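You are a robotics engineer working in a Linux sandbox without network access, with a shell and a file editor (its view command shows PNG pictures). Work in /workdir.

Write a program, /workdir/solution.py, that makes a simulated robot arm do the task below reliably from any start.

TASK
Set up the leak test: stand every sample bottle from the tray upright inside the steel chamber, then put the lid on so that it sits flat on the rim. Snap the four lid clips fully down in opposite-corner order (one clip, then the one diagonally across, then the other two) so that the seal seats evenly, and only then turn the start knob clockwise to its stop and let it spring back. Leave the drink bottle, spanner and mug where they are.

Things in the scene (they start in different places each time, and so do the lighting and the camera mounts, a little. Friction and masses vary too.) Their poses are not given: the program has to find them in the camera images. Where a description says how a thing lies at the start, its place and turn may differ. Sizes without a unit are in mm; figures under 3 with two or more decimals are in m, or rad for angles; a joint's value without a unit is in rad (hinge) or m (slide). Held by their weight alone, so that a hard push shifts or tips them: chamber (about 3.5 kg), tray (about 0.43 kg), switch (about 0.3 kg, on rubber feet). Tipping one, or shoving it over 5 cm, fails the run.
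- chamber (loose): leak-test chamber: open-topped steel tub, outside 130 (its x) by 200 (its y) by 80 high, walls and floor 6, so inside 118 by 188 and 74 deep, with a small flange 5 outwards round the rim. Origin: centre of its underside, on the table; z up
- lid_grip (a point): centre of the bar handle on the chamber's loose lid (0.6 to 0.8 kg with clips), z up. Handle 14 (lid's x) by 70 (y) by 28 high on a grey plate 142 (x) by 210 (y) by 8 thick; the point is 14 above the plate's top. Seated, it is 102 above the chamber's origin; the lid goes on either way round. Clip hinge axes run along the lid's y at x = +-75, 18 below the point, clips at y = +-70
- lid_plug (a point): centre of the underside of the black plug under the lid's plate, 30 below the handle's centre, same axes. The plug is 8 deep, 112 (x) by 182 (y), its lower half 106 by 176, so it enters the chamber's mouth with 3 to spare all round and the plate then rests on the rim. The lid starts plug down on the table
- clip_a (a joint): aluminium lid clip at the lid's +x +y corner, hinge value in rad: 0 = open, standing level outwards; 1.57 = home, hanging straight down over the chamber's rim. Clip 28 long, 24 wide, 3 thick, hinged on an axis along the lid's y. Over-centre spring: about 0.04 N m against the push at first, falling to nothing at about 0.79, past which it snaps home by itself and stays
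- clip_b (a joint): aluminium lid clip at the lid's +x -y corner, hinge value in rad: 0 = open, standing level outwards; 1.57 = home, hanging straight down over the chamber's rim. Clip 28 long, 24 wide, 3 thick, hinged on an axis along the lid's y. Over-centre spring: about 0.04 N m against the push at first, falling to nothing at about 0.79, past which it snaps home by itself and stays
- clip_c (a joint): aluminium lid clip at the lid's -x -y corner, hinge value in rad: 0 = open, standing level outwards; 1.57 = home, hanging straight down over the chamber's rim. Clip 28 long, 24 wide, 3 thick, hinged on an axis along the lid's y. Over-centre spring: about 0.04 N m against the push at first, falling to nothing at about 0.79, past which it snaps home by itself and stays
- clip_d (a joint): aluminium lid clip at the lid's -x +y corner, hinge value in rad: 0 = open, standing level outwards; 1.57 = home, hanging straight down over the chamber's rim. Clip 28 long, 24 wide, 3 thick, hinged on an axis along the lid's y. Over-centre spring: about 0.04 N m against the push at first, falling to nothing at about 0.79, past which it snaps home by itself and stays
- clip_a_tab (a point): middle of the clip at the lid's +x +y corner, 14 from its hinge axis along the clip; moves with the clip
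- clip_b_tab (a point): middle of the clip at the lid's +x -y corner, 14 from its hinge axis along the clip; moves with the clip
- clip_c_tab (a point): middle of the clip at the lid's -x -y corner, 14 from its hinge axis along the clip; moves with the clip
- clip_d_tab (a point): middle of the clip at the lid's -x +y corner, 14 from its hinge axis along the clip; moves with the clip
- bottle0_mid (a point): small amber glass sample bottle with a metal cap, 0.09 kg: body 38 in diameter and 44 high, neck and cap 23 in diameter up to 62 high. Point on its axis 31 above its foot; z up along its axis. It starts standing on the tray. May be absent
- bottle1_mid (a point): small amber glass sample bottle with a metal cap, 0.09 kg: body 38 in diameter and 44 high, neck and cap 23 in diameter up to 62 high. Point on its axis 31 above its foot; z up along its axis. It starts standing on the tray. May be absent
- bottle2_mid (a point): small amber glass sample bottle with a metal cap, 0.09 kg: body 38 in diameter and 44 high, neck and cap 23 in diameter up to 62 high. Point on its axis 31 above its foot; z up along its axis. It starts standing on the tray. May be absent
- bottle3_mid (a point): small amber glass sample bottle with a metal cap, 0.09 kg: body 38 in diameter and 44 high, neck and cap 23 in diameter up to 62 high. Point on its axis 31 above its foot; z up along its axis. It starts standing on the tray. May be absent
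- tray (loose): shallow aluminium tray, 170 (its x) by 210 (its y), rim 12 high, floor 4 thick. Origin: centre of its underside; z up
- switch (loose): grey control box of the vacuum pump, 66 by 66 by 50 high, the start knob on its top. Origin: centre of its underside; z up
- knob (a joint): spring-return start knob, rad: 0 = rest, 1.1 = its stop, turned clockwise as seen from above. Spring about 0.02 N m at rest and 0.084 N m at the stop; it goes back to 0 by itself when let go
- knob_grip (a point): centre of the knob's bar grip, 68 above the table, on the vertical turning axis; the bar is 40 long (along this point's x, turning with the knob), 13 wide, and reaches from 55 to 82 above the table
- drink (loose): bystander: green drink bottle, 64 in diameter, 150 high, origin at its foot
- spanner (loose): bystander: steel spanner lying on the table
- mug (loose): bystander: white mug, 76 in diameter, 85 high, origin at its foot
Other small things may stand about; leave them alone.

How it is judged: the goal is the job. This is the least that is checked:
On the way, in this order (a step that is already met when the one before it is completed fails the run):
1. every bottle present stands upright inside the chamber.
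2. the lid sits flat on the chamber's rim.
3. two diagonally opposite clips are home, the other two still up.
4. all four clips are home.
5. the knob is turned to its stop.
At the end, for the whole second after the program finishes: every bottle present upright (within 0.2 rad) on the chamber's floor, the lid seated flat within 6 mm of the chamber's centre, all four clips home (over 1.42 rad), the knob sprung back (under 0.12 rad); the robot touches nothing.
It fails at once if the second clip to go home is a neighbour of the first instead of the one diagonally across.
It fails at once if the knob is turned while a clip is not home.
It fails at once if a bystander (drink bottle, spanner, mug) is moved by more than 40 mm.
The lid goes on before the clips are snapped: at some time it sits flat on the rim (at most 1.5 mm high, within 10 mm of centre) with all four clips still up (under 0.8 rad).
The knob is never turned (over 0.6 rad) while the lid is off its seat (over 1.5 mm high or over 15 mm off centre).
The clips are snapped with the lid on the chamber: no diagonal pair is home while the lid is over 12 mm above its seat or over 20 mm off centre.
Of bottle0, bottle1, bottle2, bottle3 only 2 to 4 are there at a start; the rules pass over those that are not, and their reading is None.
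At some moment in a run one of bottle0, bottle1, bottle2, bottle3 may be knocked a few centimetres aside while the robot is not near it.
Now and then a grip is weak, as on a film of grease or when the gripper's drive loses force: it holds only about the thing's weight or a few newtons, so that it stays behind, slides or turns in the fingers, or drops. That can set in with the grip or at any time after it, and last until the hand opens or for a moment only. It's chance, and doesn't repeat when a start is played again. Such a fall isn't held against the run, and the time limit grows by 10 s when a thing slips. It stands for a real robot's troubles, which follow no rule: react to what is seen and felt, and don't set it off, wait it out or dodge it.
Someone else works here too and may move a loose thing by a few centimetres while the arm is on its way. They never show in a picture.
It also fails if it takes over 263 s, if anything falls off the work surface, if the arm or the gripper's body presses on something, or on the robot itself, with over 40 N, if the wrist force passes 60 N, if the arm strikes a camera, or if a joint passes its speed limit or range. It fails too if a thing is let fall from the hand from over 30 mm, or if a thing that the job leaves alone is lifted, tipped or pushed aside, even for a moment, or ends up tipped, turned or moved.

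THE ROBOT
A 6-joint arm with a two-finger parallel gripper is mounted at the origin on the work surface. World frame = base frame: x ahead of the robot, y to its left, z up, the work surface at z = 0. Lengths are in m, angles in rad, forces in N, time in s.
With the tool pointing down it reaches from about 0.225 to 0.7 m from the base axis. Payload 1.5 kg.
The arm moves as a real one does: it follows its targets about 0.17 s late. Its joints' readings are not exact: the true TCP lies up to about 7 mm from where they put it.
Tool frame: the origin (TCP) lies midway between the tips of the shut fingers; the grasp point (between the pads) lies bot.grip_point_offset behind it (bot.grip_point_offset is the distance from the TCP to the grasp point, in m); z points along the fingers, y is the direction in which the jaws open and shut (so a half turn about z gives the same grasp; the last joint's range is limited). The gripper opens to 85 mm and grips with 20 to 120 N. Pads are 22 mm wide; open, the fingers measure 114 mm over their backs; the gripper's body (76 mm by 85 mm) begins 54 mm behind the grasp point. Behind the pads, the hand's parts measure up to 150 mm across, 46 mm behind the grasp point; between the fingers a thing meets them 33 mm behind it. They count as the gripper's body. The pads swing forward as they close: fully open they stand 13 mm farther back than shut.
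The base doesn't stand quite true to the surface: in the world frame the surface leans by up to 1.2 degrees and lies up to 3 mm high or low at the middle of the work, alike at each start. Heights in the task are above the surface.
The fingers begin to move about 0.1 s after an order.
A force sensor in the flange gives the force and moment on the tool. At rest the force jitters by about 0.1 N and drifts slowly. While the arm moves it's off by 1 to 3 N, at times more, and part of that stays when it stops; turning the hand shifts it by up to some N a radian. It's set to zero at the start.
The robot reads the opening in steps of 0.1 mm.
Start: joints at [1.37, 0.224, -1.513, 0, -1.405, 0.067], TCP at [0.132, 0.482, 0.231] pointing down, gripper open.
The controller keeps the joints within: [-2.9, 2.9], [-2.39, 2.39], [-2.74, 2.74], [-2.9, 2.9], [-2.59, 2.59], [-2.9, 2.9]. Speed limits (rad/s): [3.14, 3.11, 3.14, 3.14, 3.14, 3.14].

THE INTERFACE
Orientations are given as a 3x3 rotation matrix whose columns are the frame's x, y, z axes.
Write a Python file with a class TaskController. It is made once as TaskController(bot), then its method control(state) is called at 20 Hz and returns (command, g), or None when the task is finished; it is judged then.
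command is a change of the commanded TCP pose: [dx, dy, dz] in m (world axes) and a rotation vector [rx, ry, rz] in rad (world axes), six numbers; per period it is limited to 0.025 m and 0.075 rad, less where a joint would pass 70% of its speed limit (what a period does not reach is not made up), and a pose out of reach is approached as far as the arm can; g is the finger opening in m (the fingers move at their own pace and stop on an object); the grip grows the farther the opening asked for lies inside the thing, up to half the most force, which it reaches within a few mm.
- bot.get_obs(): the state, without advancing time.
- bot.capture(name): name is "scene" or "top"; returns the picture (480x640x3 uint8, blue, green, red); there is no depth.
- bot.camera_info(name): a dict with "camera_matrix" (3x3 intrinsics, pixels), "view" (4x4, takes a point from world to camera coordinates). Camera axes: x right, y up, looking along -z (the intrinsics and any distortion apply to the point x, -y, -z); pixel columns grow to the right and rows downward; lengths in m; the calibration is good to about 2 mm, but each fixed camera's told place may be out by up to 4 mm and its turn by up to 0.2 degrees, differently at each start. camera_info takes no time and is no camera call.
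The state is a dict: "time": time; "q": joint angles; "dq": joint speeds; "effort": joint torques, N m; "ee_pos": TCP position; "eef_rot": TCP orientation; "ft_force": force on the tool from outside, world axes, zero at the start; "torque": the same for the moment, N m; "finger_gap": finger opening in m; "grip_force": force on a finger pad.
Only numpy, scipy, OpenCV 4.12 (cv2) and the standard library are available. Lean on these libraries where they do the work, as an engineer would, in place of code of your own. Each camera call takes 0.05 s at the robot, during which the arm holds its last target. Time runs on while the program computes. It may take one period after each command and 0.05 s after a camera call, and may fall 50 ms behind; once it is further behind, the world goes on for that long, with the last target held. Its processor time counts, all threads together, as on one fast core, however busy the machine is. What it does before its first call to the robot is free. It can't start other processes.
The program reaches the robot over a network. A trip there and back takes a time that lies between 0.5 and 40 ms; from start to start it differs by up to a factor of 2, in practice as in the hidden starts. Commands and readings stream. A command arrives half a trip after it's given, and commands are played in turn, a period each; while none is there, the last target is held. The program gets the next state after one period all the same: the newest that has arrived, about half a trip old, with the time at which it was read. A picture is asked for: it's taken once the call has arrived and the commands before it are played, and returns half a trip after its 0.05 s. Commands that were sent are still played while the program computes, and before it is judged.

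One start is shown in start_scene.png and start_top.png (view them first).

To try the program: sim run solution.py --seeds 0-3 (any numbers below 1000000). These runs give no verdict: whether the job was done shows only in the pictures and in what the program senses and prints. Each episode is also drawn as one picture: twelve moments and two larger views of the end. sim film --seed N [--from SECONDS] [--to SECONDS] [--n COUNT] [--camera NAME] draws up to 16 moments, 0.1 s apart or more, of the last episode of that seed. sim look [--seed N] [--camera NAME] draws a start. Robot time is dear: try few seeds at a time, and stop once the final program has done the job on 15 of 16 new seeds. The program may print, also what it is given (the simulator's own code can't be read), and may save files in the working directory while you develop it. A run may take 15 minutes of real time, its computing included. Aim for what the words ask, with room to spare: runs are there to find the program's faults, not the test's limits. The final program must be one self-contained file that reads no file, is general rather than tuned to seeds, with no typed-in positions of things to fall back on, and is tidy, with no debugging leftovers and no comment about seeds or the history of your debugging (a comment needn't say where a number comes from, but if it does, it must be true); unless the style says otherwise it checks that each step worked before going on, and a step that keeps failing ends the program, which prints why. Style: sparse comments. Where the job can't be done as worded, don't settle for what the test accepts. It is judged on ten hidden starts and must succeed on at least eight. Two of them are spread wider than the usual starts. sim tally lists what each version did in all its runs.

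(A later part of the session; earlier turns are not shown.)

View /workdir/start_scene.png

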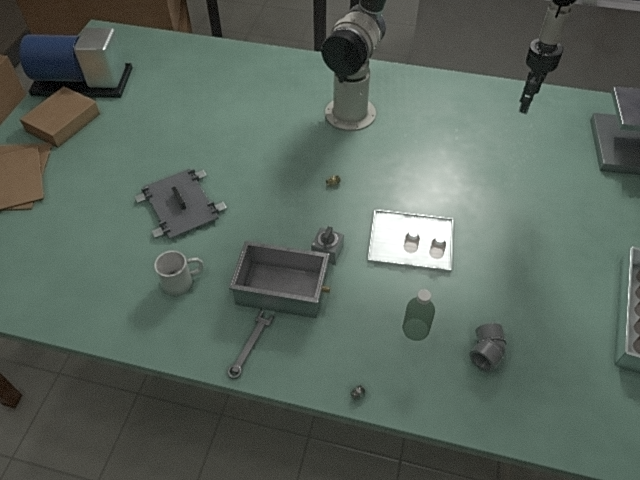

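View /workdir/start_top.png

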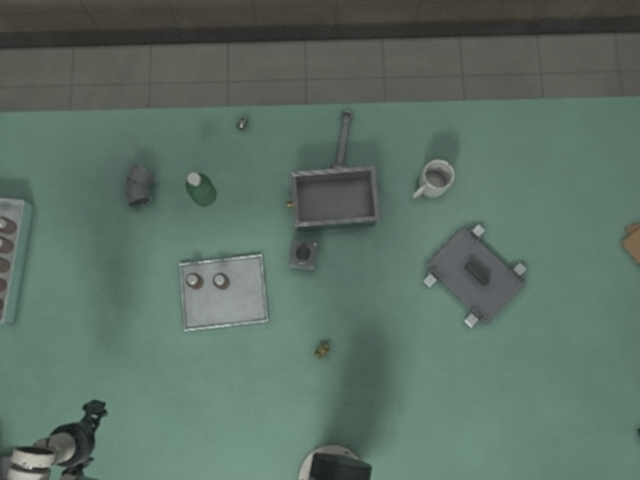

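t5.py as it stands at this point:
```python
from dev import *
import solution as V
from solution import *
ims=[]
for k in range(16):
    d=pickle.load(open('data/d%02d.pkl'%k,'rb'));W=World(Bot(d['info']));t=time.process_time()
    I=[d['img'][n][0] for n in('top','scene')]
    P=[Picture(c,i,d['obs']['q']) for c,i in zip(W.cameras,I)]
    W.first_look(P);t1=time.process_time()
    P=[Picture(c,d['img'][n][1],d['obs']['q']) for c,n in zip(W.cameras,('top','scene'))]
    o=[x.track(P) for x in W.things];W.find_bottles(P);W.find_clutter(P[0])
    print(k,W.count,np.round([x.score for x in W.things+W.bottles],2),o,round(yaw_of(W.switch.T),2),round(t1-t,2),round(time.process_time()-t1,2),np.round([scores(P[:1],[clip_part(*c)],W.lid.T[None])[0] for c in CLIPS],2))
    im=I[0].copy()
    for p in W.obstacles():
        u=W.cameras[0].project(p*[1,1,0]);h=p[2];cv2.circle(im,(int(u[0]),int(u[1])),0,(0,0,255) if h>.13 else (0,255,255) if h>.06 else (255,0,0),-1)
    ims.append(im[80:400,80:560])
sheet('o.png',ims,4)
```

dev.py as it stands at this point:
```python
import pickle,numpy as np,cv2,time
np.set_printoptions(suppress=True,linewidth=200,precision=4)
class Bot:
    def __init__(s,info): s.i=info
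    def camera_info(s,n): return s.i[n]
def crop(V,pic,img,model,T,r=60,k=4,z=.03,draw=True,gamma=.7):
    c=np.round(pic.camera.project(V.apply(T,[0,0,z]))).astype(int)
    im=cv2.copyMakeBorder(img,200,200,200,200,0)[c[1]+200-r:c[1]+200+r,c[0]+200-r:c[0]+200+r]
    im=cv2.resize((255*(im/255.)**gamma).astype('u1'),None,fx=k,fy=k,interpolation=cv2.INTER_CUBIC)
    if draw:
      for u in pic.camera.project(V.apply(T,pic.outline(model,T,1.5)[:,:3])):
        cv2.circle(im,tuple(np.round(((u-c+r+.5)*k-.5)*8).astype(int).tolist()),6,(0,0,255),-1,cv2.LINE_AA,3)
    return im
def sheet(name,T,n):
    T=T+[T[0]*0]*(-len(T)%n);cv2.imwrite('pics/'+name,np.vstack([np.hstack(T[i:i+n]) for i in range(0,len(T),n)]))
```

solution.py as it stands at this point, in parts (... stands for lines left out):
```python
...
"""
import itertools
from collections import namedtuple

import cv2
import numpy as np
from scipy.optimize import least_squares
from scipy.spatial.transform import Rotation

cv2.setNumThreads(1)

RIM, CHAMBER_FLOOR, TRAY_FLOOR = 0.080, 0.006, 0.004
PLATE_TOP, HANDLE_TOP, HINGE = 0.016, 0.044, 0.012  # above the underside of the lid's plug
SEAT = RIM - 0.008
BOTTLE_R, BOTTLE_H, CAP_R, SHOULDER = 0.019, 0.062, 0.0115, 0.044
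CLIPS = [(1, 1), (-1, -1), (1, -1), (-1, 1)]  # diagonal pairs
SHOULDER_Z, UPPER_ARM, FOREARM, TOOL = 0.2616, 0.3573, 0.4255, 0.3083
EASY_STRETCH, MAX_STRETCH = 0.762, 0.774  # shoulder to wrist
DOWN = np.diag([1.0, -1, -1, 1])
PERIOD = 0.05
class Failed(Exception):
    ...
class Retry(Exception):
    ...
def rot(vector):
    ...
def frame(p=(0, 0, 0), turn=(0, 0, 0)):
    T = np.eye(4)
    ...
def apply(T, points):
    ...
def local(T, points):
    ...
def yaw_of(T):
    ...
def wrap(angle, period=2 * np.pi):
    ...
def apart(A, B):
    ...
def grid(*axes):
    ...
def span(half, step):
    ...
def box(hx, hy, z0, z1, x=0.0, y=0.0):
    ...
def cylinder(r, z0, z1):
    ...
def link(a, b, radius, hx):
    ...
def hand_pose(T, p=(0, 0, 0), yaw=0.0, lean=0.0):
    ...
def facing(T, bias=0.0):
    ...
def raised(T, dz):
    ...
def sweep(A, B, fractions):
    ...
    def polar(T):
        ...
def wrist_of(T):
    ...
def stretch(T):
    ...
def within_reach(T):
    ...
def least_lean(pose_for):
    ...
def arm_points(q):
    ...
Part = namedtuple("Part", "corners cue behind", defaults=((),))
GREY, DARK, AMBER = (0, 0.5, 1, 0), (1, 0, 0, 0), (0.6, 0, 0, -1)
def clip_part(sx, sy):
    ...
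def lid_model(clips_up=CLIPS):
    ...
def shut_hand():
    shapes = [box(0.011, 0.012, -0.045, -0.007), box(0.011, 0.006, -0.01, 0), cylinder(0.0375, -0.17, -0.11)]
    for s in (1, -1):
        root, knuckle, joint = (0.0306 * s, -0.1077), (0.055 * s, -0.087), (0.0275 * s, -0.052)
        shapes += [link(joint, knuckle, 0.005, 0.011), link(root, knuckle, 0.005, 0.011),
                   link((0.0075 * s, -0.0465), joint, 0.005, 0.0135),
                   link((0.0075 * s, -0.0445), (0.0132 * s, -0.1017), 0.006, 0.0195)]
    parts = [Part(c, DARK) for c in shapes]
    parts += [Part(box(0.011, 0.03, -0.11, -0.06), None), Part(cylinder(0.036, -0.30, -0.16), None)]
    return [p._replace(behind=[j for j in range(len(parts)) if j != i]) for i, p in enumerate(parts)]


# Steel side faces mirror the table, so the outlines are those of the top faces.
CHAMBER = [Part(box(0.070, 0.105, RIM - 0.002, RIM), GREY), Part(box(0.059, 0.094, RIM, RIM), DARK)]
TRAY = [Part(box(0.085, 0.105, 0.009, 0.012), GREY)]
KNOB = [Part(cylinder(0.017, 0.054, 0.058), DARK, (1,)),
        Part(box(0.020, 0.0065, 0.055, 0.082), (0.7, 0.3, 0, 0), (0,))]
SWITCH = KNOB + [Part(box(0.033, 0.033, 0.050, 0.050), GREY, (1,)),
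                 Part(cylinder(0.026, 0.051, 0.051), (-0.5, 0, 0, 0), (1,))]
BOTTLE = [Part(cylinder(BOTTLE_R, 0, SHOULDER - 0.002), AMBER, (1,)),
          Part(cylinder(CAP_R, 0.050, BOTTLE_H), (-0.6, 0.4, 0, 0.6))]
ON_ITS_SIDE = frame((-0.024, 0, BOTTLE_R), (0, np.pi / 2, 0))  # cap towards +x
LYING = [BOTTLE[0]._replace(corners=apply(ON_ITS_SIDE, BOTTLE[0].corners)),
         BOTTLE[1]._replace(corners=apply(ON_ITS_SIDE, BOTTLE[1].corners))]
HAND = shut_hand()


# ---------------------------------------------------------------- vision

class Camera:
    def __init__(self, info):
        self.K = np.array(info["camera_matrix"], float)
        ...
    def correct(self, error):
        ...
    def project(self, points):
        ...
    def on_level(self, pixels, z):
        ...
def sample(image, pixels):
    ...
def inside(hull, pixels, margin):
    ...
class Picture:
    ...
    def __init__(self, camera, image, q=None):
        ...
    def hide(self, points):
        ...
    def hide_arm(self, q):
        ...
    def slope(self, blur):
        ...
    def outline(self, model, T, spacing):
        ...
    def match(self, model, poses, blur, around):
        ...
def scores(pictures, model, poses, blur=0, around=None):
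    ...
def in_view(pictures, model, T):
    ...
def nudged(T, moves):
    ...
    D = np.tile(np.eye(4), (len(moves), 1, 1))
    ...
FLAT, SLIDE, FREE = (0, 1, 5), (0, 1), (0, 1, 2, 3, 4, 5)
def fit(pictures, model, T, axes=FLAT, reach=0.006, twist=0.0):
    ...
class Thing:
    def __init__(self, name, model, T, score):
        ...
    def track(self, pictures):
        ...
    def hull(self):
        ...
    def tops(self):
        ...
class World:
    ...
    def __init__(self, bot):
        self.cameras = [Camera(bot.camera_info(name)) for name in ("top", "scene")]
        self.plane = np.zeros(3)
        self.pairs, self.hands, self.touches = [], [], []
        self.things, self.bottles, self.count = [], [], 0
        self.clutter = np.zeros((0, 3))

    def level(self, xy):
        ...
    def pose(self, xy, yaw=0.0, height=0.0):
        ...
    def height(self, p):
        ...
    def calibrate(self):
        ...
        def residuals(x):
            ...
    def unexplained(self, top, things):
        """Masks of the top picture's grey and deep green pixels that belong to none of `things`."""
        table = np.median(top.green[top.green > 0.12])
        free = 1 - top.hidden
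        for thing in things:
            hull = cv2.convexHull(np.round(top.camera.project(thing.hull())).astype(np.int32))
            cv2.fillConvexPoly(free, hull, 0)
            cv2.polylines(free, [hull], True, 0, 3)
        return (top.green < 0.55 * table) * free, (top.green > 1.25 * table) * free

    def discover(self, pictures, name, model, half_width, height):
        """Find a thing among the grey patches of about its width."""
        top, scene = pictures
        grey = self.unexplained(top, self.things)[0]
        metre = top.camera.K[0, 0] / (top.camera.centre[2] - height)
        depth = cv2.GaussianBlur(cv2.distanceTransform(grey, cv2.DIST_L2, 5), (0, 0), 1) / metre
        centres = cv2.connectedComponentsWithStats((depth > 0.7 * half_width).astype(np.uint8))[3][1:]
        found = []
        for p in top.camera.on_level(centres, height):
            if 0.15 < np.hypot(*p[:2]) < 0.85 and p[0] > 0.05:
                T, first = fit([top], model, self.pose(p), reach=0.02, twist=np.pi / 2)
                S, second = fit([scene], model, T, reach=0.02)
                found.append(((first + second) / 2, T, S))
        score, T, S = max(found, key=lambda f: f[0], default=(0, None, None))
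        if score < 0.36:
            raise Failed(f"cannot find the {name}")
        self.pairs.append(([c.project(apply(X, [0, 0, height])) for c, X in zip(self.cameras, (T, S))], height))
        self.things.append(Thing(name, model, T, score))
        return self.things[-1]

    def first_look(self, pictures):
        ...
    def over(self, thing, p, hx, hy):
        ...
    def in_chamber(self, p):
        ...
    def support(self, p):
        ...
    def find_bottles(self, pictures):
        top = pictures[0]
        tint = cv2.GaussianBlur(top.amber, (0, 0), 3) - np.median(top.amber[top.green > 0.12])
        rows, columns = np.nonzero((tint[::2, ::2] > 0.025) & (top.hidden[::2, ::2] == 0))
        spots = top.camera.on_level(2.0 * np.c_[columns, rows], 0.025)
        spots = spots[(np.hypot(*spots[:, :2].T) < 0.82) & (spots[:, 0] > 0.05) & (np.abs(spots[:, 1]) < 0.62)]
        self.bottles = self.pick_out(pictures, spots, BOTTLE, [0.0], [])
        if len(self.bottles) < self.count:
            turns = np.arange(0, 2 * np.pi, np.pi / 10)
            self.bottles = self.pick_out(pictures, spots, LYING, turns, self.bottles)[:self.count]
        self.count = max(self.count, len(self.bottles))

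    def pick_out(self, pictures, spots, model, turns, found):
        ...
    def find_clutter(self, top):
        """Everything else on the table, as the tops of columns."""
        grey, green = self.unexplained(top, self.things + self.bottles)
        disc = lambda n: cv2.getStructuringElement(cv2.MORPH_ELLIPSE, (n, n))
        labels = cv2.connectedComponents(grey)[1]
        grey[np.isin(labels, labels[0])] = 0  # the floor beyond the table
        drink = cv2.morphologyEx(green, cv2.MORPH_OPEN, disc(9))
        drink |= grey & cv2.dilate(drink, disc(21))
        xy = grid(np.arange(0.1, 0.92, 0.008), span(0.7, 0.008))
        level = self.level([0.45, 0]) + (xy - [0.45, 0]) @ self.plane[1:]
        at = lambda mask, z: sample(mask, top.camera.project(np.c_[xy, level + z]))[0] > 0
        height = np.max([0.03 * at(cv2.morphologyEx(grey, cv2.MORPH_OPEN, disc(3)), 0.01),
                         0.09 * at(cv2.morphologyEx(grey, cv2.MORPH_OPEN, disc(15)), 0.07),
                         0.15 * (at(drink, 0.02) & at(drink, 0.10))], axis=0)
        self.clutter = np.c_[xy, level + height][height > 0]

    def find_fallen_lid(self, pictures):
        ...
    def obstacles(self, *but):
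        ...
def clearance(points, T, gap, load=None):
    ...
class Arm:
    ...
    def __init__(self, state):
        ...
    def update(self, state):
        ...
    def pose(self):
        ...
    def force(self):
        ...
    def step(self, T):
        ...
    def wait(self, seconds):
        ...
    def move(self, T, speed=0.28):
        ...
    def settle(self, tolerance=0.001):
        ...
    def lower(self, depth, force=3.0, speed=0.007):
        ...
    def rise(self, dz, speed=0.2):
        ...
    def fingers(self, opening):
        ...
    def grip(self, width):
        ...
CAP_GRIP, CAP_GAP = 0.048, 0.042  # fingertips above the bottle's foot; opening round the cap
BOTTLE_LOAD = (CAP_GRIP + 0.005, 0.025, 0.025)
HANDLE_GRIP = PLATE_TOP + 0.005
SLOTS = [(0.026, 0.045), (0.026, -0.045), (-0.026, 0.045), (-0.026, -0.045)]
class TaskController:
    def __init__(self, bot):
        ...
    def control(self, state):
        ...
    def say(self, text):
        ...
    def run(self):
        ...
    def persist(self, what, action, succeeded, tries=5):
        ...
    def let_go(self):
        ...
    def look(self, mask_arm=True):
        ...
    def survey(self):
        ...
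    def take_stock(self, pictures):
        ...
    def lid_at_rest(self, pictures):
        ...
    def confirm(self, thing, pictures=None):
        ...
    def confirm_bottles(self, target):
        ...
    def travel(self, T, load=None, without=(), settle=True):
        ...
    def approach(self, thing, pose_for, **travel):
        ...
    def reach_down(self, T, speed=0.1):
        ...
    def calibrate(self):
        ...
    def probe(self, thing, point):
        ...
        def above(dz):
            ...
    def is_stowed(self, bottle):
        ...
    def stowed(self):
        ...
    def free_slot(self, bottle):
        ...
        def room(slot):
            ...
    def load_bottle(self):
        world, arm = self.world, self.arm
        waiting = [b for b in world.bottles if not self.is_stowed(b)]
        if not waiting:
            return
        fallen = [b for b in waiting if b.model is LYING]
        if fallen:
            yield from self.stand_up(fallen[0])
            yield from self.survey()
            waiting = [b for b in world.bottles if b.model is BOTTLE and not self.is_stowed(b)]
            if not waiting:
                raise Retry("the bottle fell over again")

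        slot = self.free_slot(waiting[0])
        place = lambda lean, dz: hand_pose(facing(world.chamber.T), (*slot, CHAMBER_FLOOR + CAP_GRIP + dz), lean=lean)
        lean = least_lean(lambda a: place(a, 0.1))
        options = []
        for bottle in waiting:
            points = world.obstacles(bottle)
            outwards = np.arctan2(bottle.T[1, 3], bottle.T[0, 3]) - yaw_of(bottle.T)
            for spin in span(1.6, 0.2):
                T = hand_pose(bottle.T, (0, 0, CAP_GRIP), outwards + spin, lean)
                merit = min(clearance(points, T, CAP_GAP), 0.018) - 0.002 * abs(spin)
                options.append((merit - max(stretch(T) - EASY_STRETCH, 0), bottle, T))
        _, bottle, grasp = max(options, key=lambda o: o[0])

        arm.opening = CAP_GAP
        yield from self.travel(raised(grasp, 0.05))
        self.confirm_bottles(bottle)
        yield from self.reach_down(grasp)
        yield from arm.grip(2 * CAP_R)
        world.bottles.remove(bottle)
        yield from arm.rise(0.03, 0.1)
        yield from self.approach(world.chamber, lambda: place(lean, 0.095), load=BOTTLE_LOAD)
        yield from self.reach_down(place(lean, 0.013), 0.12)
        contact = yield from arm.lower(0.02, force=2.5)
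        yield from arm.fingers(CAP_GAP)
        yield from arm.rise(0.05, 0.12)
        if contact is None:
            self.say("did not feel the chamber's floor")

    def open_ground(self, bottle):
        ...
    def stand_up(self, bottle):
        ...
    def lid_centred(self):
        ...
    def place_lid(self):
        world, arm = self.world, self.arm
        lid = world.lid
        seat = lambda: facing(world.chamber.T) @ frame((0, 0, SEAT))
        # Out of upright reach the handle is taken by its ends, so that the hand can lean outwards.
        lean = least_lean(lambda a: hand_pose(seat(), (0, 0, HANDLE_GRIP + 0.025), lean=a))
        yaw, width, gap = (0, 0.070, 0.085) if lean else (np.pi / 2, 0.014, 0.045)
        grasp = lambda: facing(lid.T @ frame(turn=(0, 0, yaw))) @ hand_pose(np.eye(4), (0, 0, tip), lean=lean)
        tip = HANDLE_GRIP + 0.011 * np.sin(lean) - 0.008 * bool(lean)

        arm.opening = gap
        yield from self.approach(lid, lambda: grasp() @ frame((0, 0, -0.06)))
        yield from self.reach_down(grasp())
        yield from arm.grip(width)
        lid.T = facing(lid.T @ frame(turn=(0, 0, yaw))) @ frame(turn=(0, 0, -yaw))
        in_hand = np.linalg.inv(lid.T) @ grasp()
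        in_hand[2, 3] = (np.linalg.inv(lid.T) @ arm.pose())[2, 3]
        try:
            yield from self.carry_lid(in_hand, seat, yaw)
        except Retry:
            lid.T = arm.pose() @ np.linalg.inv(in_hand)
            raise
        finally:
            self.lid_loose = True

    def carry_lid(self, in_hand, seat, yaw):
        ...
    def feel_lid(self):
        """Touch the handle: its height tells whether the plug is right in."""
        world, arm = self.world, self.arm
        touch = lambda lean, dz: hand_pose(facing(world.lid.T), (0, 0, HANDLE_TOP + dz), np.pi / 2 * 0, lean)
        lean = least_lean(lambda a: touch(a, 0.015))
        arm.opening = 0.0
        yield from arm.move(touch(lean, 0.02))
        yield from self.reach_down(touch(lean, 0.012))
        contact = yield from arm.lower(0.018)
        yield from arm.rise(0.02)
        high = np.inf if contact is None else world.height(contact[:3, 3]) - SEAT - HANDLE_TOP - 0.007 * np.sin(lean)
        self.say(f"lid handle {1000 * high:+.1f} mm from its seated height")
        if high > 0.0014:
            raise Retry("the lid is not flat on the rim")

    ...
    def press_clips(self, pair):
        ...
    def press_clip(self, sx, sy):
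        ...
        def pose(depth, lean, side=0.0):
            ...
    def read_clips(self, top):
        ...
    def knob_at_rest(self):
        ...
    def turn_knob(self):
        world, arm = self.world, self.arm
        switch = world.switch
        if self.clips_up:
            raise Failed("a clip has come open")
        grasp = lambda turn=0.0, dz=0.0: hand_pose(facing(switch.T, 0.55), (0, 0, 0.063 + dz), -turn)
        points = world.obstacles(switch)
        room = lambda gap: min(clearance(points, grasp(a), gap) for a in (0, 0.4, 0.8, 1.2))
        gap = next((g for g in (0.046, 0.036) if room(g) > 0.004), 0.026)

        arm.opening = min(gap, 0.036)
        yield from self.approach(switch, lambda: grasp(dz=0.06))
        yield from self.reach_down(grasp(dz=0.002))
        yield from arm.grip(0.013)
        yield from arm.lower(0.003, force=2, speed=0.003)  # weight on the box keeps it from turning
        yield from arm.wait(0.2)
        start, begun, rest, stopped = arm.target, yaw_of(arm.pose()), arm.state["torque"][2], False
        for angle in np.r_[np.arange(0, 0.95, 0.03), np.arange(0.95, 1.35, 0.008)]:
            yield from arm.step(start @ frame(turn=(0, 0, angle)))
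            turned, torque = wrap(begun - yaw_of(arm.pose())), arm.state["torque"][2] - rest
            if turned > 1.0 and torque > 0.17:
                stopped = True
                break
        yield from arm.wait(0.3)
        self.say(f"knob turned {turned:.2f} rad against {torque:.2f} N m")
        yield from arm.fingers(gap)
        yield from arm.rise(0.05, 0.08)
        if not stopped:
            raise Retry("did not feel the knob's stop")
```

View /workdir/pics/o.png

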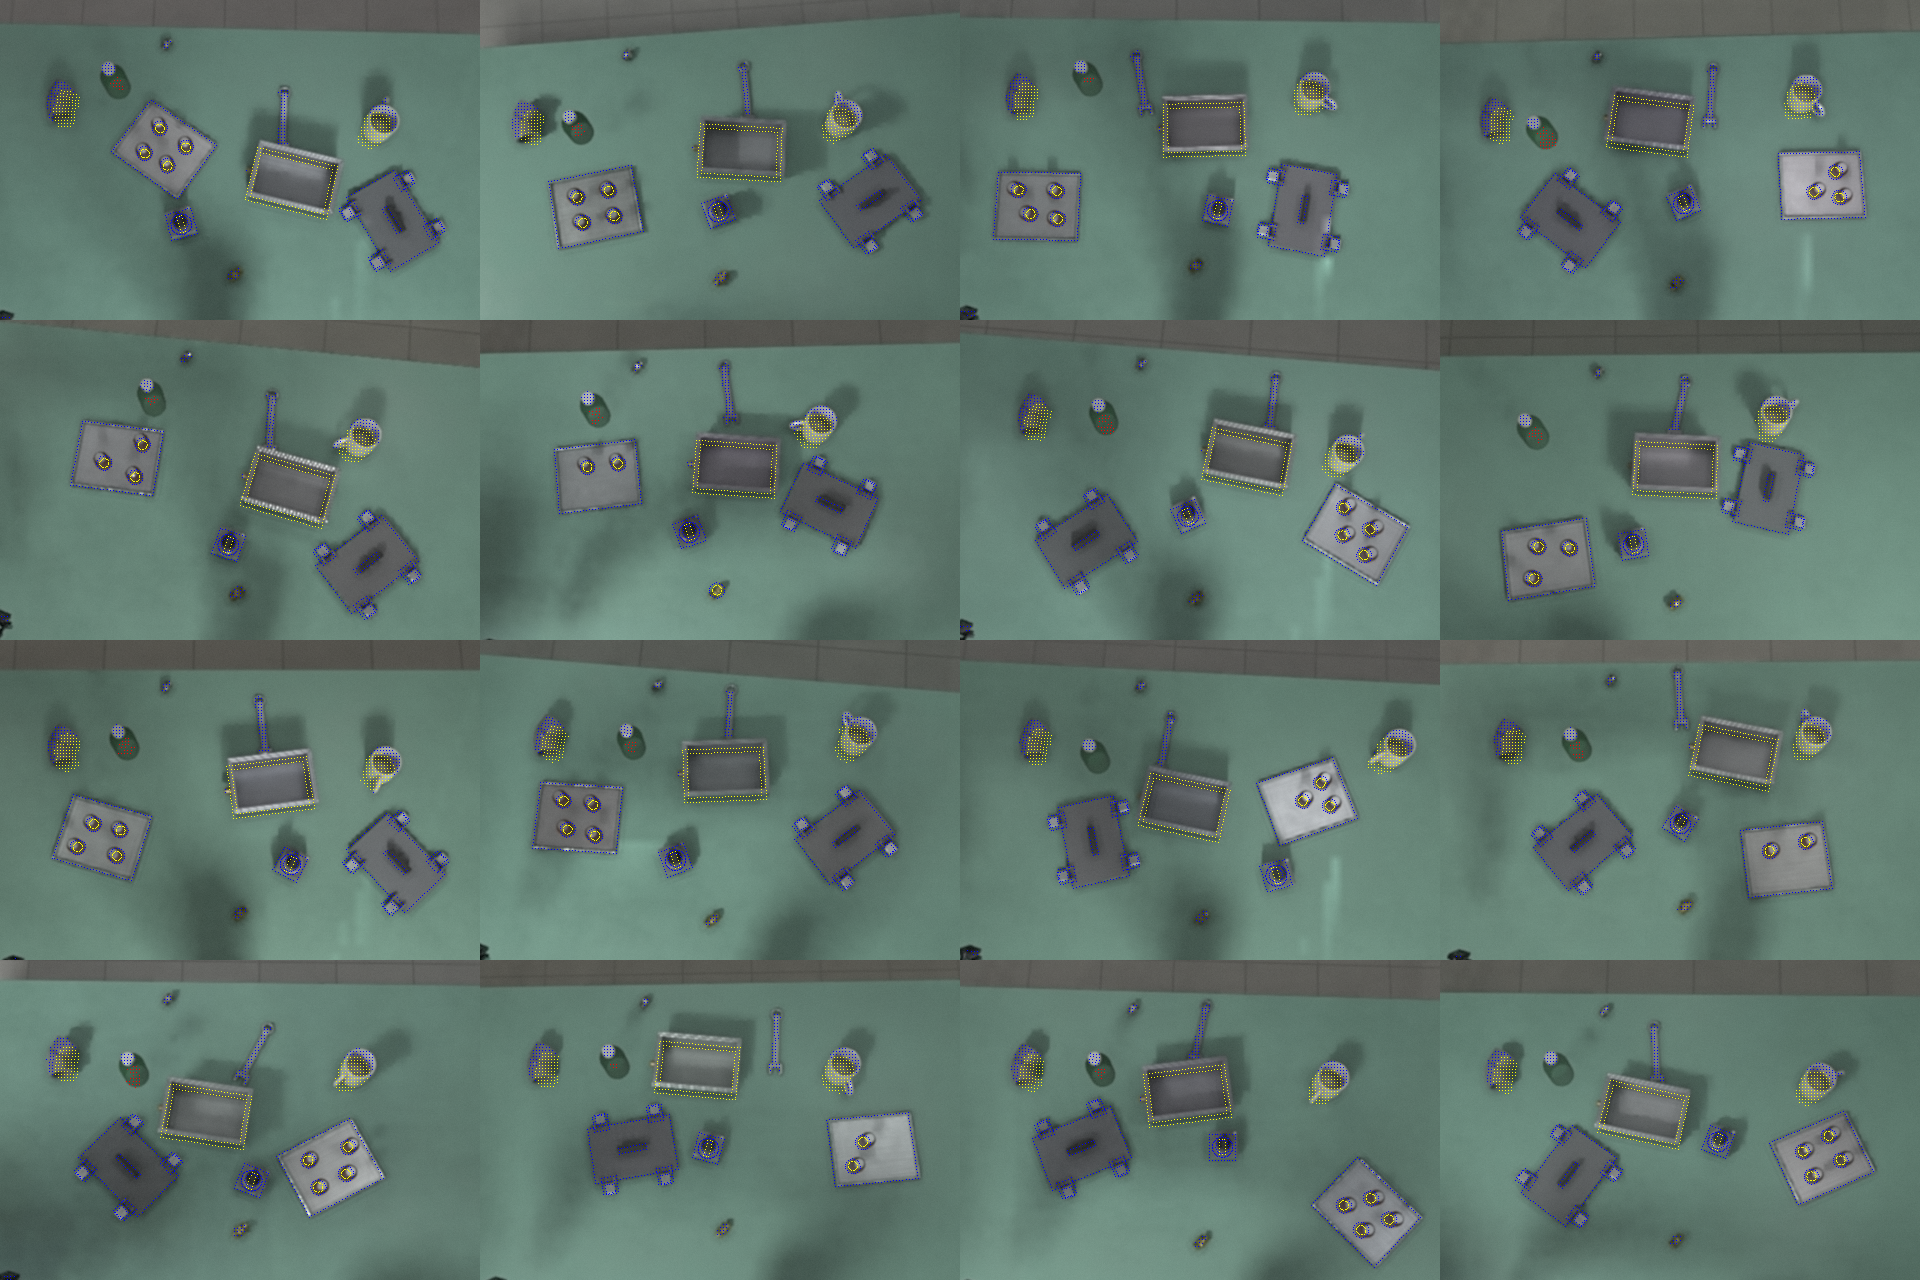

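```bash
cd /workdir; python3 - <<'E'
s=open('solution.py').read()
def rep(a,b):
    global s
    assert s.count(a)==1,(a,s.count(a)); s=s.replace(a,b)
rep("HAND = shut_hand()\n","""DRINK = [Part(cylinder(0.032, 0, 0.115), (0.5, 0, -1, 0), (1,)), Part(cylinder(0.016, 0.138, 0.150), (-1, 0, 1, 0))]
HAND = shut_hand()
""")
rep("""        self.clutter = np.zeros((0, 3))
""","""        self.clutter = self.brass = np.zeros((0, 3))
""")
rep('''"""Masks of the top picture's grey and deep green pixels that belong to none of `things`."""''','''"""Mask of the top picture's pixels that are neither table nor one of `things`."""''')
rep("return (top.green < 0.55 * table) * free, (top.green > 1.25 * table) * free","return (top.green < 0.55 * table) * free")
rep("self.unexplained(top, self.things)[0]","self.unexplained(top, self.things)")
rep("""        self.bottles = self.pick_out(pictures, spots, BOTTLE""","""        if not self.count:
            self.brass = spots[~(np.abs(local(self.tray.T, spots)[:, :2]) < [0.1, 0.12]).all(1)]
        if len(self.brass):
            spots = spots[cKDTree(self.brass).query(spots)[0] > 0.008]
        self.bottles = self.pick_out(pictures, spots, BOTTLE""")
rep("from scipy.spatial.transform","from scipy.spatial import cKDTree\nfrom scipy.spatial.transform")
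rep("grey, green = self.unexplained(","grey = self.unexplained(")
rep("""        drink = cv2.morphologyEx(green, cv2.MORPH_OPEN, disc(9))
        drink |= grey & cv2.dilate(drink, disc(21))
""","")
rep("""        height = np.max([0.03 * at(cv2.morphologyEx(grey, cv2.MORPH_OPEN, disc(3)), 0.01),
                         0.09 * at(cv2.morphologyEx(grey, cv2.MORPH_OPEN, disc(15)), 0.07),
                         0.15 * (at(drink, 0.02) & at(drink, 0.10))], axis=0)
        self.clutter = np.c_[xy, level + height][height > 0]
""","""        height = np.maximum(0.03 * at(cv2.morphologyEx(grey, cv2.MORPH_OPEN, disc(3)), 0.01),
                            0.09 * at(cv2.morphologyEx(grey, cv2.MORPH_OPEN, disc(15)), 0.07))
        green = sample(cv2.GaussianBlur(top.green, (0, 0), 5), top.camera.project(np.c_[xy, level + 0.05]))[0]
        drink = Thing("drink", DRINK, *fit([top], DRINK, self.pose(xy[green.argmax()]), SLIDE, reach=0.032))
        self.clutter = np.vstack([np.c_[xy, level + height][height > 0], drink.tops()])
""")
rep("at = lambda mask, z: sample(mask, top.camera.project(np.c_[xy, level + z]))[0] > 0","at = lambda mask, z: sample(mask, top.camera.project(np.c_[xy, level + z]))[0] > 0")
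rep(", np.pi / 2 * 0, lean)",", lean=lean)")
open('solution.py','w').write(s)
E
python3 t5.py | cut -c1-100
cat > hook.py <<'E'

# ======== development recorder
import pickle as _pk, os as _os, copy as _cp
_Base=TaskController
class _Bot:
    def __init__(s,b): s.b=b; s.shots=[]; s.o=None
    def __getattr__(s,n): return getattr(s.b,n)
    def capture(s,n):
        im=s.b.capture(n)
        if n=='top': s.shots.append({'st':s.o.arm.state,'top':im,'world':_st(s.o.world),'who':__import__('sys')._getframe(2).f_code.co_name})
        else: s.shots[-1]['scene']=im
        return im
def _st(w):
    return dict(views=[c.view for c in w.cameras],plane=w.plane,things=[(t.name,t.T,t.score,t.model is LYING) for t in w.things+w.bottles],brass=w.brass,count=w.count,hands=list(w.hands),pairs=list(w.pairs),touches=list(w.touches))
class TaskController(_Base):
    def __init__(s,bot):
        b=_Bot(bot);super().__init__(b);b.o=s;s.log=[];s.ev=[]
        s.name='/workdir/runs/r%03d.pkl'%len(_os.listdir('/workdir/runs'));open(s.name,'w').close();print(s.name)
    def dump(s):
        _pk.dump(dict(log=s.log,shots=s.bot.shots,end=_st(s.world),info={n:s.bot.camera_info(n) for n in('top','scene')}),open(s.name,'wb'))
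    def control(s,st):
        s.log.append(dict(st,cmd=s.arm.target,g=s.arm.opening))
        try: r=super().control(st)
        except Exception:
            import traceback;print(traceback.format_exc());r=None
        if r is None or np.linalg.norm(st['ft_force'])>35: s.dump()
        return r
E
cat > go.sh <<'E'
#!/bin/bash
mkdir -p runs; cat solution.py hook.py $2 > devrun.py; sim run devrun.py --seeds $1
E
chmod +x go.sh; ./go.sh 0
```

View /workdir/pics/o.png

```text
0 4 [0.76 0.6  0.68 0.52 0.54 0.56 0.5  0.46] [True, True, True, True] 0.29 1.35 0.27 [0.64 0.67 0.6
1 4 [0.61 0.57 0.61 0.5  0.65 0.55 0.55 0.66] [True, True, True, True] 0.26 1.31 0.3 [0.68 0.62 0.67
2 4 [0.74 0.67 0.66 0.57 0.6  0.56 0.56 0.52] [True, True, True, True] -0.2 1.25 0.28 [0.74 0.66 0.7
3 3 [0.7  0.6  0.72 0.54 0.5  0.5  0.55] [True, True, True, True] 0.39 1.31 0.28 [0.71 0.66 0.68 0.6
4 3 [0.74 0.61 0.69 0.54 0.49 0.67 0.63] [True, True, True, True] -0.22 1.28 0.26 [0.64 0.61 0.68 0.
5 2 [0.64 0.57 0.68 0.47 0.45 0.51] [True, True, True, True] 0.31 1.24 0.26 [0.64 0.71 0.71 0.64]
6 4 [0.74 0.57 0.66 0.53 0.5  0.48 0.49 0.5 ] [True, True, True, True] 0.5 1.34 0.29 [0.64 0.62 0.59
7 3 [0.71 0.6  0.68 0.51 0.56 0.62 0.55] [True, True, True, True] 0.16 1.31 0.28 [0.71 0.66 0.72 0.6
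8 4 [0.76 0.63 0.65 0.57 0.52 0.53 0.56 0.52] [True, True, True, True] -0.49 1.27 0.26 [0.7  0.68 0.
9 4 [0.66 0.6  0.67 0.54 0.64 0.6  0.5  0.52] [True, True, True, True] 0.45 1.22 0.32 [0.69 0.76 0.7
10 3 [0.69 0.61 0.7  0.5  0.53 0.45 0.47] [True, True, True, True] 0.32 1.22 0.25 [0.68 0.62 0.68 0.
11 2 [0.7  0.59 0.67 0.55 0.62 0.59] [True, True, True, True] -0.57 1.33 0.24 [0.5  0.6  0.5  0.64]
12 4 [0.66 0.54 0.67 0.48 0.51 0.6  0.57 0.46] [True, True, True, True] -0.36 1.2 0.27 [0.63 0.72 0.
13 2 [0.72 0.58 0.66 0.5  0.55 0.55] [True, True, True, True] -0.27 1.17 0.28 [0.56 0.62 0.6  0.63]
14 4 [0.66 0.53 0.6  0.45 0.41 0.57 0.55 0.35] [True, True, True, True] 0.03 1.34 0.3 [0.43 0.44 0.4
15 4 [0.67 0.61 0.62 0.55 0.44 0.62 0.45 0.58] [True, True, True, True] -0.35 1.35 0.29 [0.64 0.69 0
seed 0: stopped at 202.57 s: the program stopped with an error, or used up its computing time (202.57 s, 5.15 s of it while the program computed)
  peaks (forces smoothed over 0.04 s; joint_speed as a share of its limit): {'wrist_N': 11.21, 'joint_speed': 0.49}; upsets: ['bottle0 knocked at 50.5 s']
  printed:
    Traceback (most recent call last):
      File "/workdir/devrun.py", line 1191, in control
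        if r is None or np.linalg.norm(st['ft_force'])>35: s.dump()
                                                           ~~~~~~^^
      File "/workdir/devrun.py", line 1185, in dump
        _pk.dump(dict(log=s.log,shots=s.bot.shots,end=_st(s.world),info={n:s.bot.camera_info(n) for n in('top','scene')}),open(s.name,'wb'))
        ~~~~~~~~^^^^^^^^^^^^^^^^^^^^^^^^^^^^^^^^^^^^^^^^^^^^^^^^^^^^^^^^^^^^^^^^^^^^^^^^^^^^^^^^^^^^^^^^^^^^^^^^^^^^^^^^^^^^^^^^^^^^^^^^^^^^
    OSError: [Errno 27] File too large
    /workdir/runs/r000.pkl
       0.0 s  found 4 sample bottles
      20.6 s  calibrated, largest misfit 1.6 sigma
      36.8 s  load a bottle: ok
      51.3 s  load a bottle: ok
      65.1 s  load a bottle: ok
      78.4 s  load a bottle: ok
     100.3 s  lid handle -0.1 mm from its seated height
     101.9 s  seat the lid: ok
     118.2 s  snap a diagonal pair of clips: ok
     134.5 s  snap a diagonal pair of clips: ok
     144.9 s  knob turned 1.32 rad against 0.08 N m
     148.1 s  turn the knob: did not feel the knob's stop
     157.2 s  knob turned 1.32 rad against 0.08 N m
     161.0 s  turn the knob: did not feel the knob's stop
     171.4 s  knob turned 1.32 rad against 0.11 N m
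     175.6 s  turn the knob: did not feel the knob's stop
     185.8 s  knob turned 1.32 rad against 0.11 N m
     189.1 s  turn the knob: did not feel the knob's stop
     198.9 s  knob turned 1.32 rad against 0.12 N m
     202.1 s  turn the knob: did not feel the knob's stop
     202.1 s  giving up: could not turn the knob in 5 tries
seed 0 drawn, picture: /workdir/pics/film_19_0.png
1 run
```

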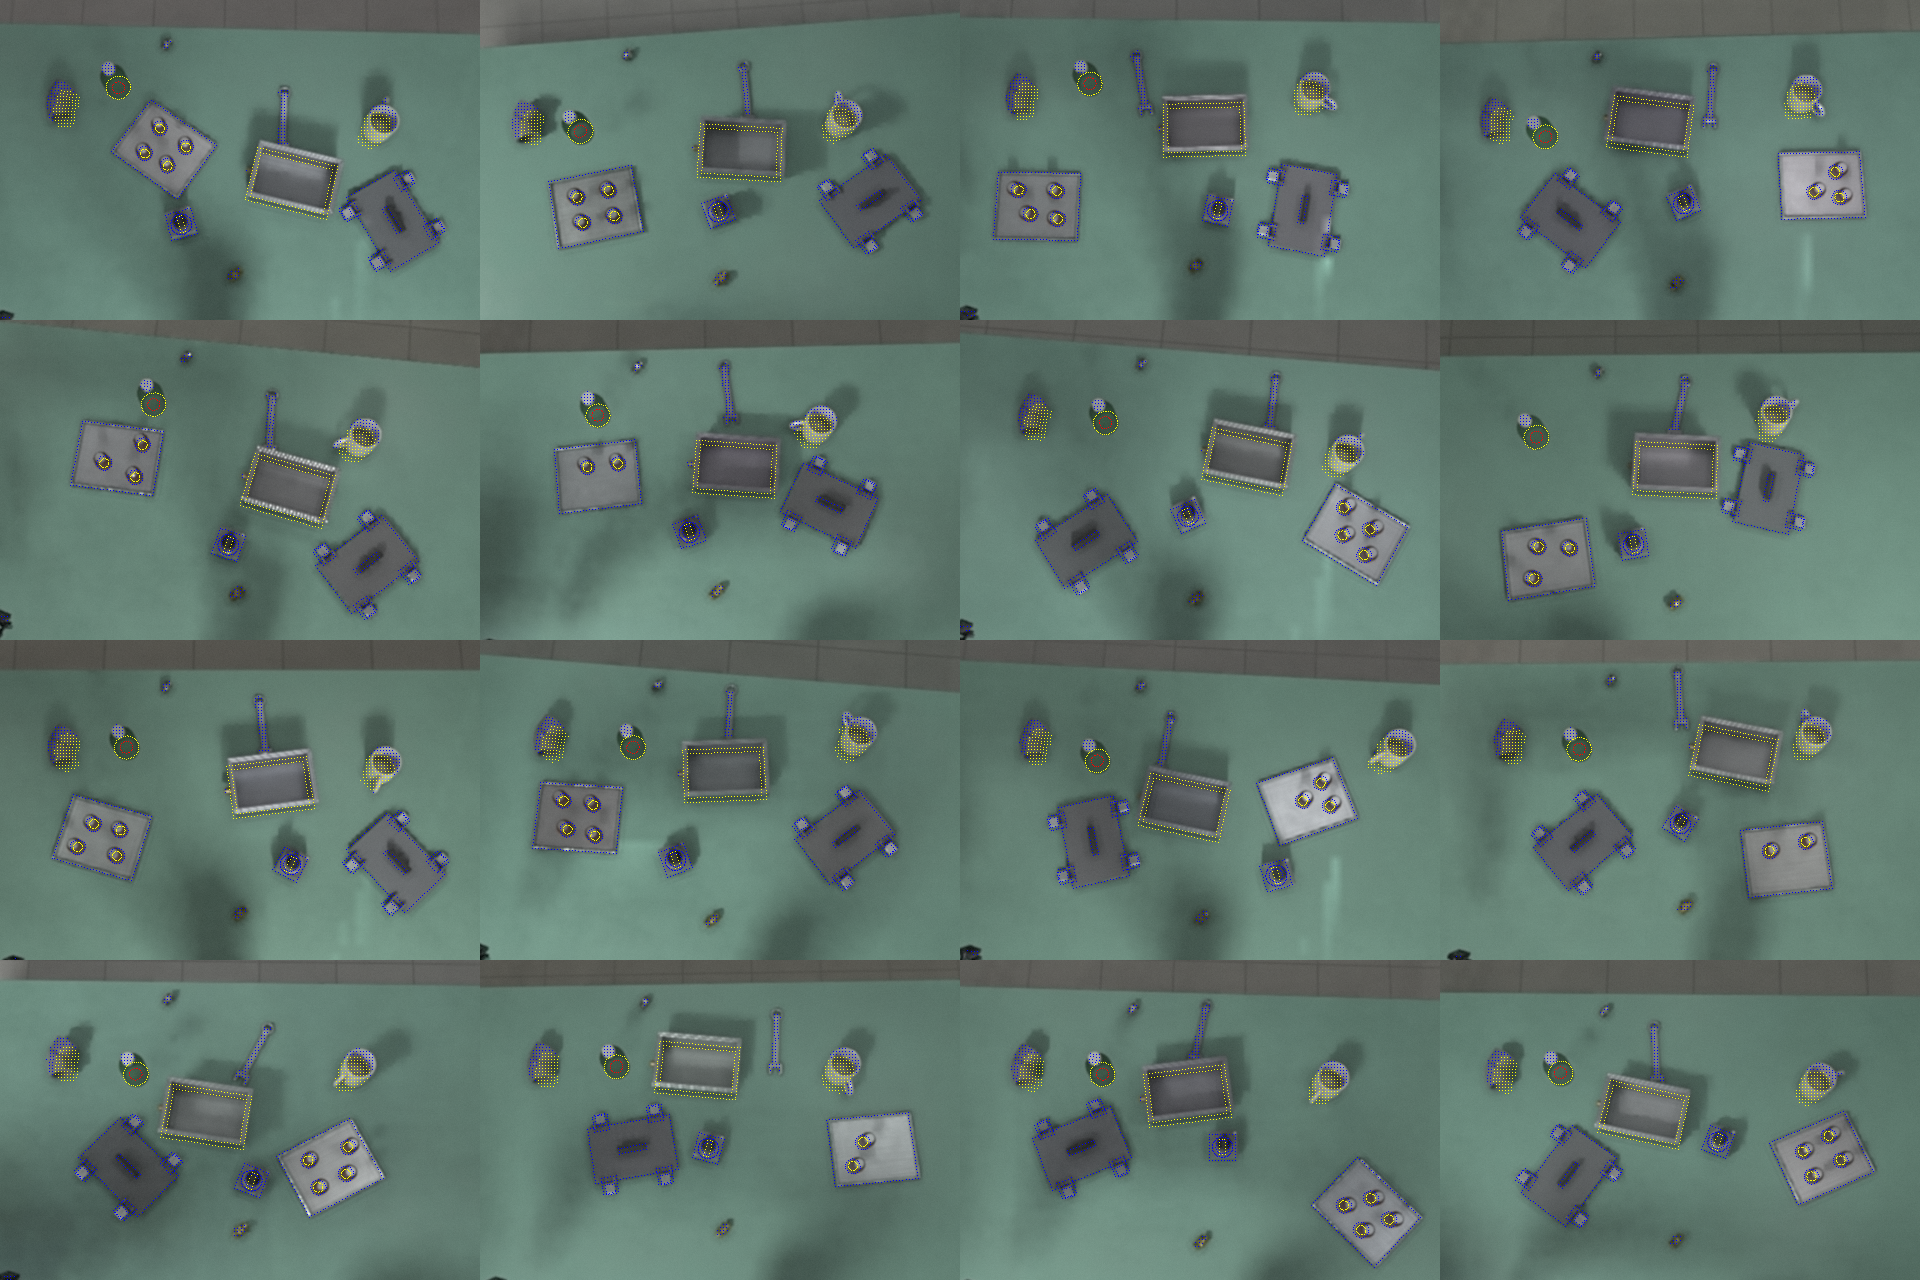

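```bash
cd /workdir; wc -l solution.py; ls -la runs; rm runs/*; python3 - <<'E'
s=open('hook.py').read()
s=s.replace("else: s.shots[-1]['scene']=im","else:\n            f=s.o.name[:-4]+'_%03d.npy'%len(s.shots);np.save(f.replace('runs/','shots/'),np.array([s.shots[-1].pop('top'),im]));s.shots[-1]['file']=f.replace('runs/','shots/')")
open('hook.py','w').write(s)
E
mkdir -p shots; df -h /workdir | tail -1; sim film --seed 0 --from 140 --to 147 --n 12
```

View /workdir/pics/film_19_0.png

```text
1165 solution.py
total 65544
drwxr-xr-x 2 agent agent     4096 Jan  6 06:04 .
drwxr-xr-x 6 agent agent     4096 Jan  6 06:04 ..
-rw-r--r-- 1 agent agent 67108864 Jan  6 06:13 r000.pkl
/dev/vda        252G  2.1G   80G   3% /
picture: /workdir/pics/part_0_0.png
```

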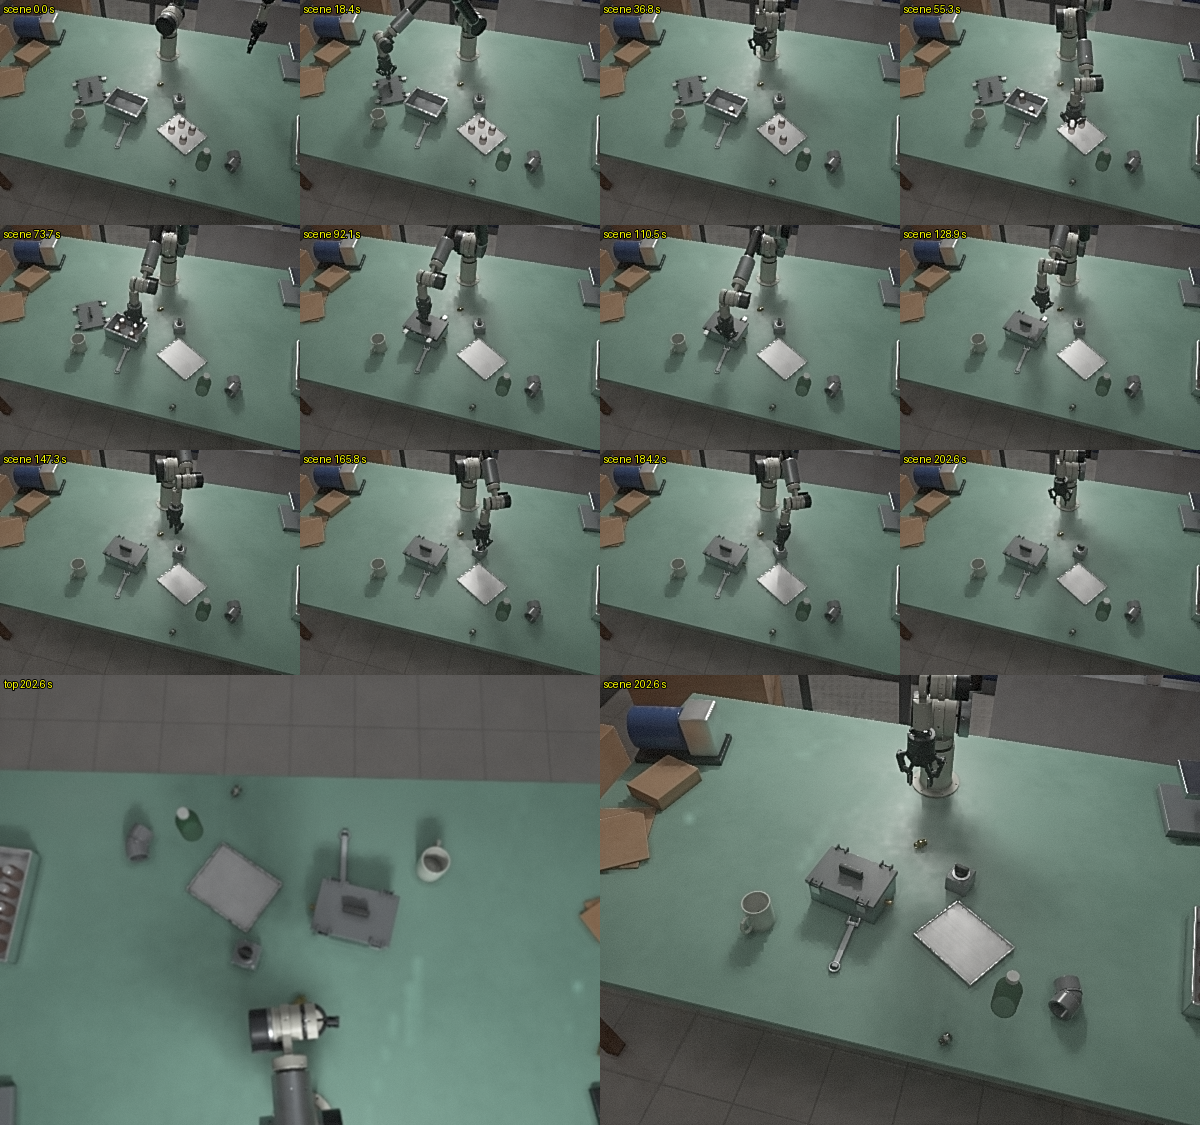

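```bash
cd /workdir; cat > ed.py <<'E'
class Ed:
    def __init__(s): s.s=open('solution.py').read()
    def __call__(s,a,b):
        assert s.s.count(a)==1,(a,s.s.count(a)); s.s=s.s.replace(a,b)
    def between(s,a,b,new):
        i=s.s.index(a);j=s.s.index(b,i) if b else len(s.s); s.s=s.s[:i]+new+s.s[j:]
    def save(s): open('solution.py','w').write(s.s)
E
python3 - <<'E'
from ed import Ed
r=Ed()
r.between("        yield from arm.grip(0.013)","        yield from arm.wait(0.3)\n        self.say(f\"knob",'''        free = arm.force()[2]
        yield from arm.grip(0.013)
        start, begun, rest = arm.target, yaw_of(arm.pose()), arm.state["torque"][2]
        sink, stopped = 0.0, False
        for angle in np.r_[np.zeros(20), np.arange(0, 0.95, 0.025), np.arange(0.95, 1.35, 0.008)]:
            # Leaning on the box keeps it from turning on its feet.
            sink = min(sink + np.clip(2e-5 * (KNOB_PUSH + free - arm.state["ft_force"][2]), -3e-4, 2e-4), 0.006)
            yield from arm.step(start @ frame((0, 0, sink), (0, 0, angle)))
            turned, torque = wrap(begun - yaw_of(arm.pose())), arm.state["torque"][2] - rest
            if turned > 1.0 and torque > 0.17:
                stopped = True
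                break
''')
r("SLOTS = ","KNOB_PUSH = 10.0\nSLOTS = ")
r.save()
E
./go.sh 13; cat > lg.py <<'E'
from dev import *
import sys
from solution import *
d=pickle.load(open('runs/r%03d.pkl'%int(sys.argv[1]),'rb'));a,b=map(float,sys.argv[2:4]);k=int(sys.argv[4]) if len(sys.argv)>4 else 1
for l in [l for l in d['log'] if a<=l['time']<=b][::k]:
    print('%.2f'%l['time'],(l['ee_pos']*1e3).round(1),((l['cmd'][:3,3]-l['ee_pos'])*1e3).round(1),'%.3f'%yaw_of(l['eef_rot']),l['ft_force'].round(1),l['torque'].round(2),'%.1f %.0f'%(l['finger_gap']*1e3,l['grip_force']))
E
```

```text
seed 13: ran (134.96 s, 2.42 s of it while the program computed)
  peaks (forces smoothed over 0.04 s; joint_speed as a share of its limit): {'wrist_N': 22.67, 'joint_speed': 0.43}; upsets: ['chamber was moved 32 mm at 2.7 s', 'bottle0 knocked at 49.0 s']
  printed:
    /workdir/runs/r000.pkl
       0.0 s  found 2 sample bottles
      10.1 s  the chamber was moved
      20.8 s  calibrated, largest misfit 1.8 sigma
      41.0 s  load a bottle: ok
      50.1 s  load a bottle: the grip is weak (5 N)
      66.0 s  load a bottle: ok
      87.6 s  lid handle +0.1 mm from its seated height
      89.4 s  seat the lid: ok
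     103.9 s  snap a diagonal pair of clips: ok
     120.7 s  snap a diagonal pair of clips: ok
     130.1 s  knob turned 1.13 rad against 0.17 N m
     133.4 s  turn the knob: ok
     133.4 s  done
seed 13 drawn, picture: /workdir/pics/film_20_13.png
1 run
```

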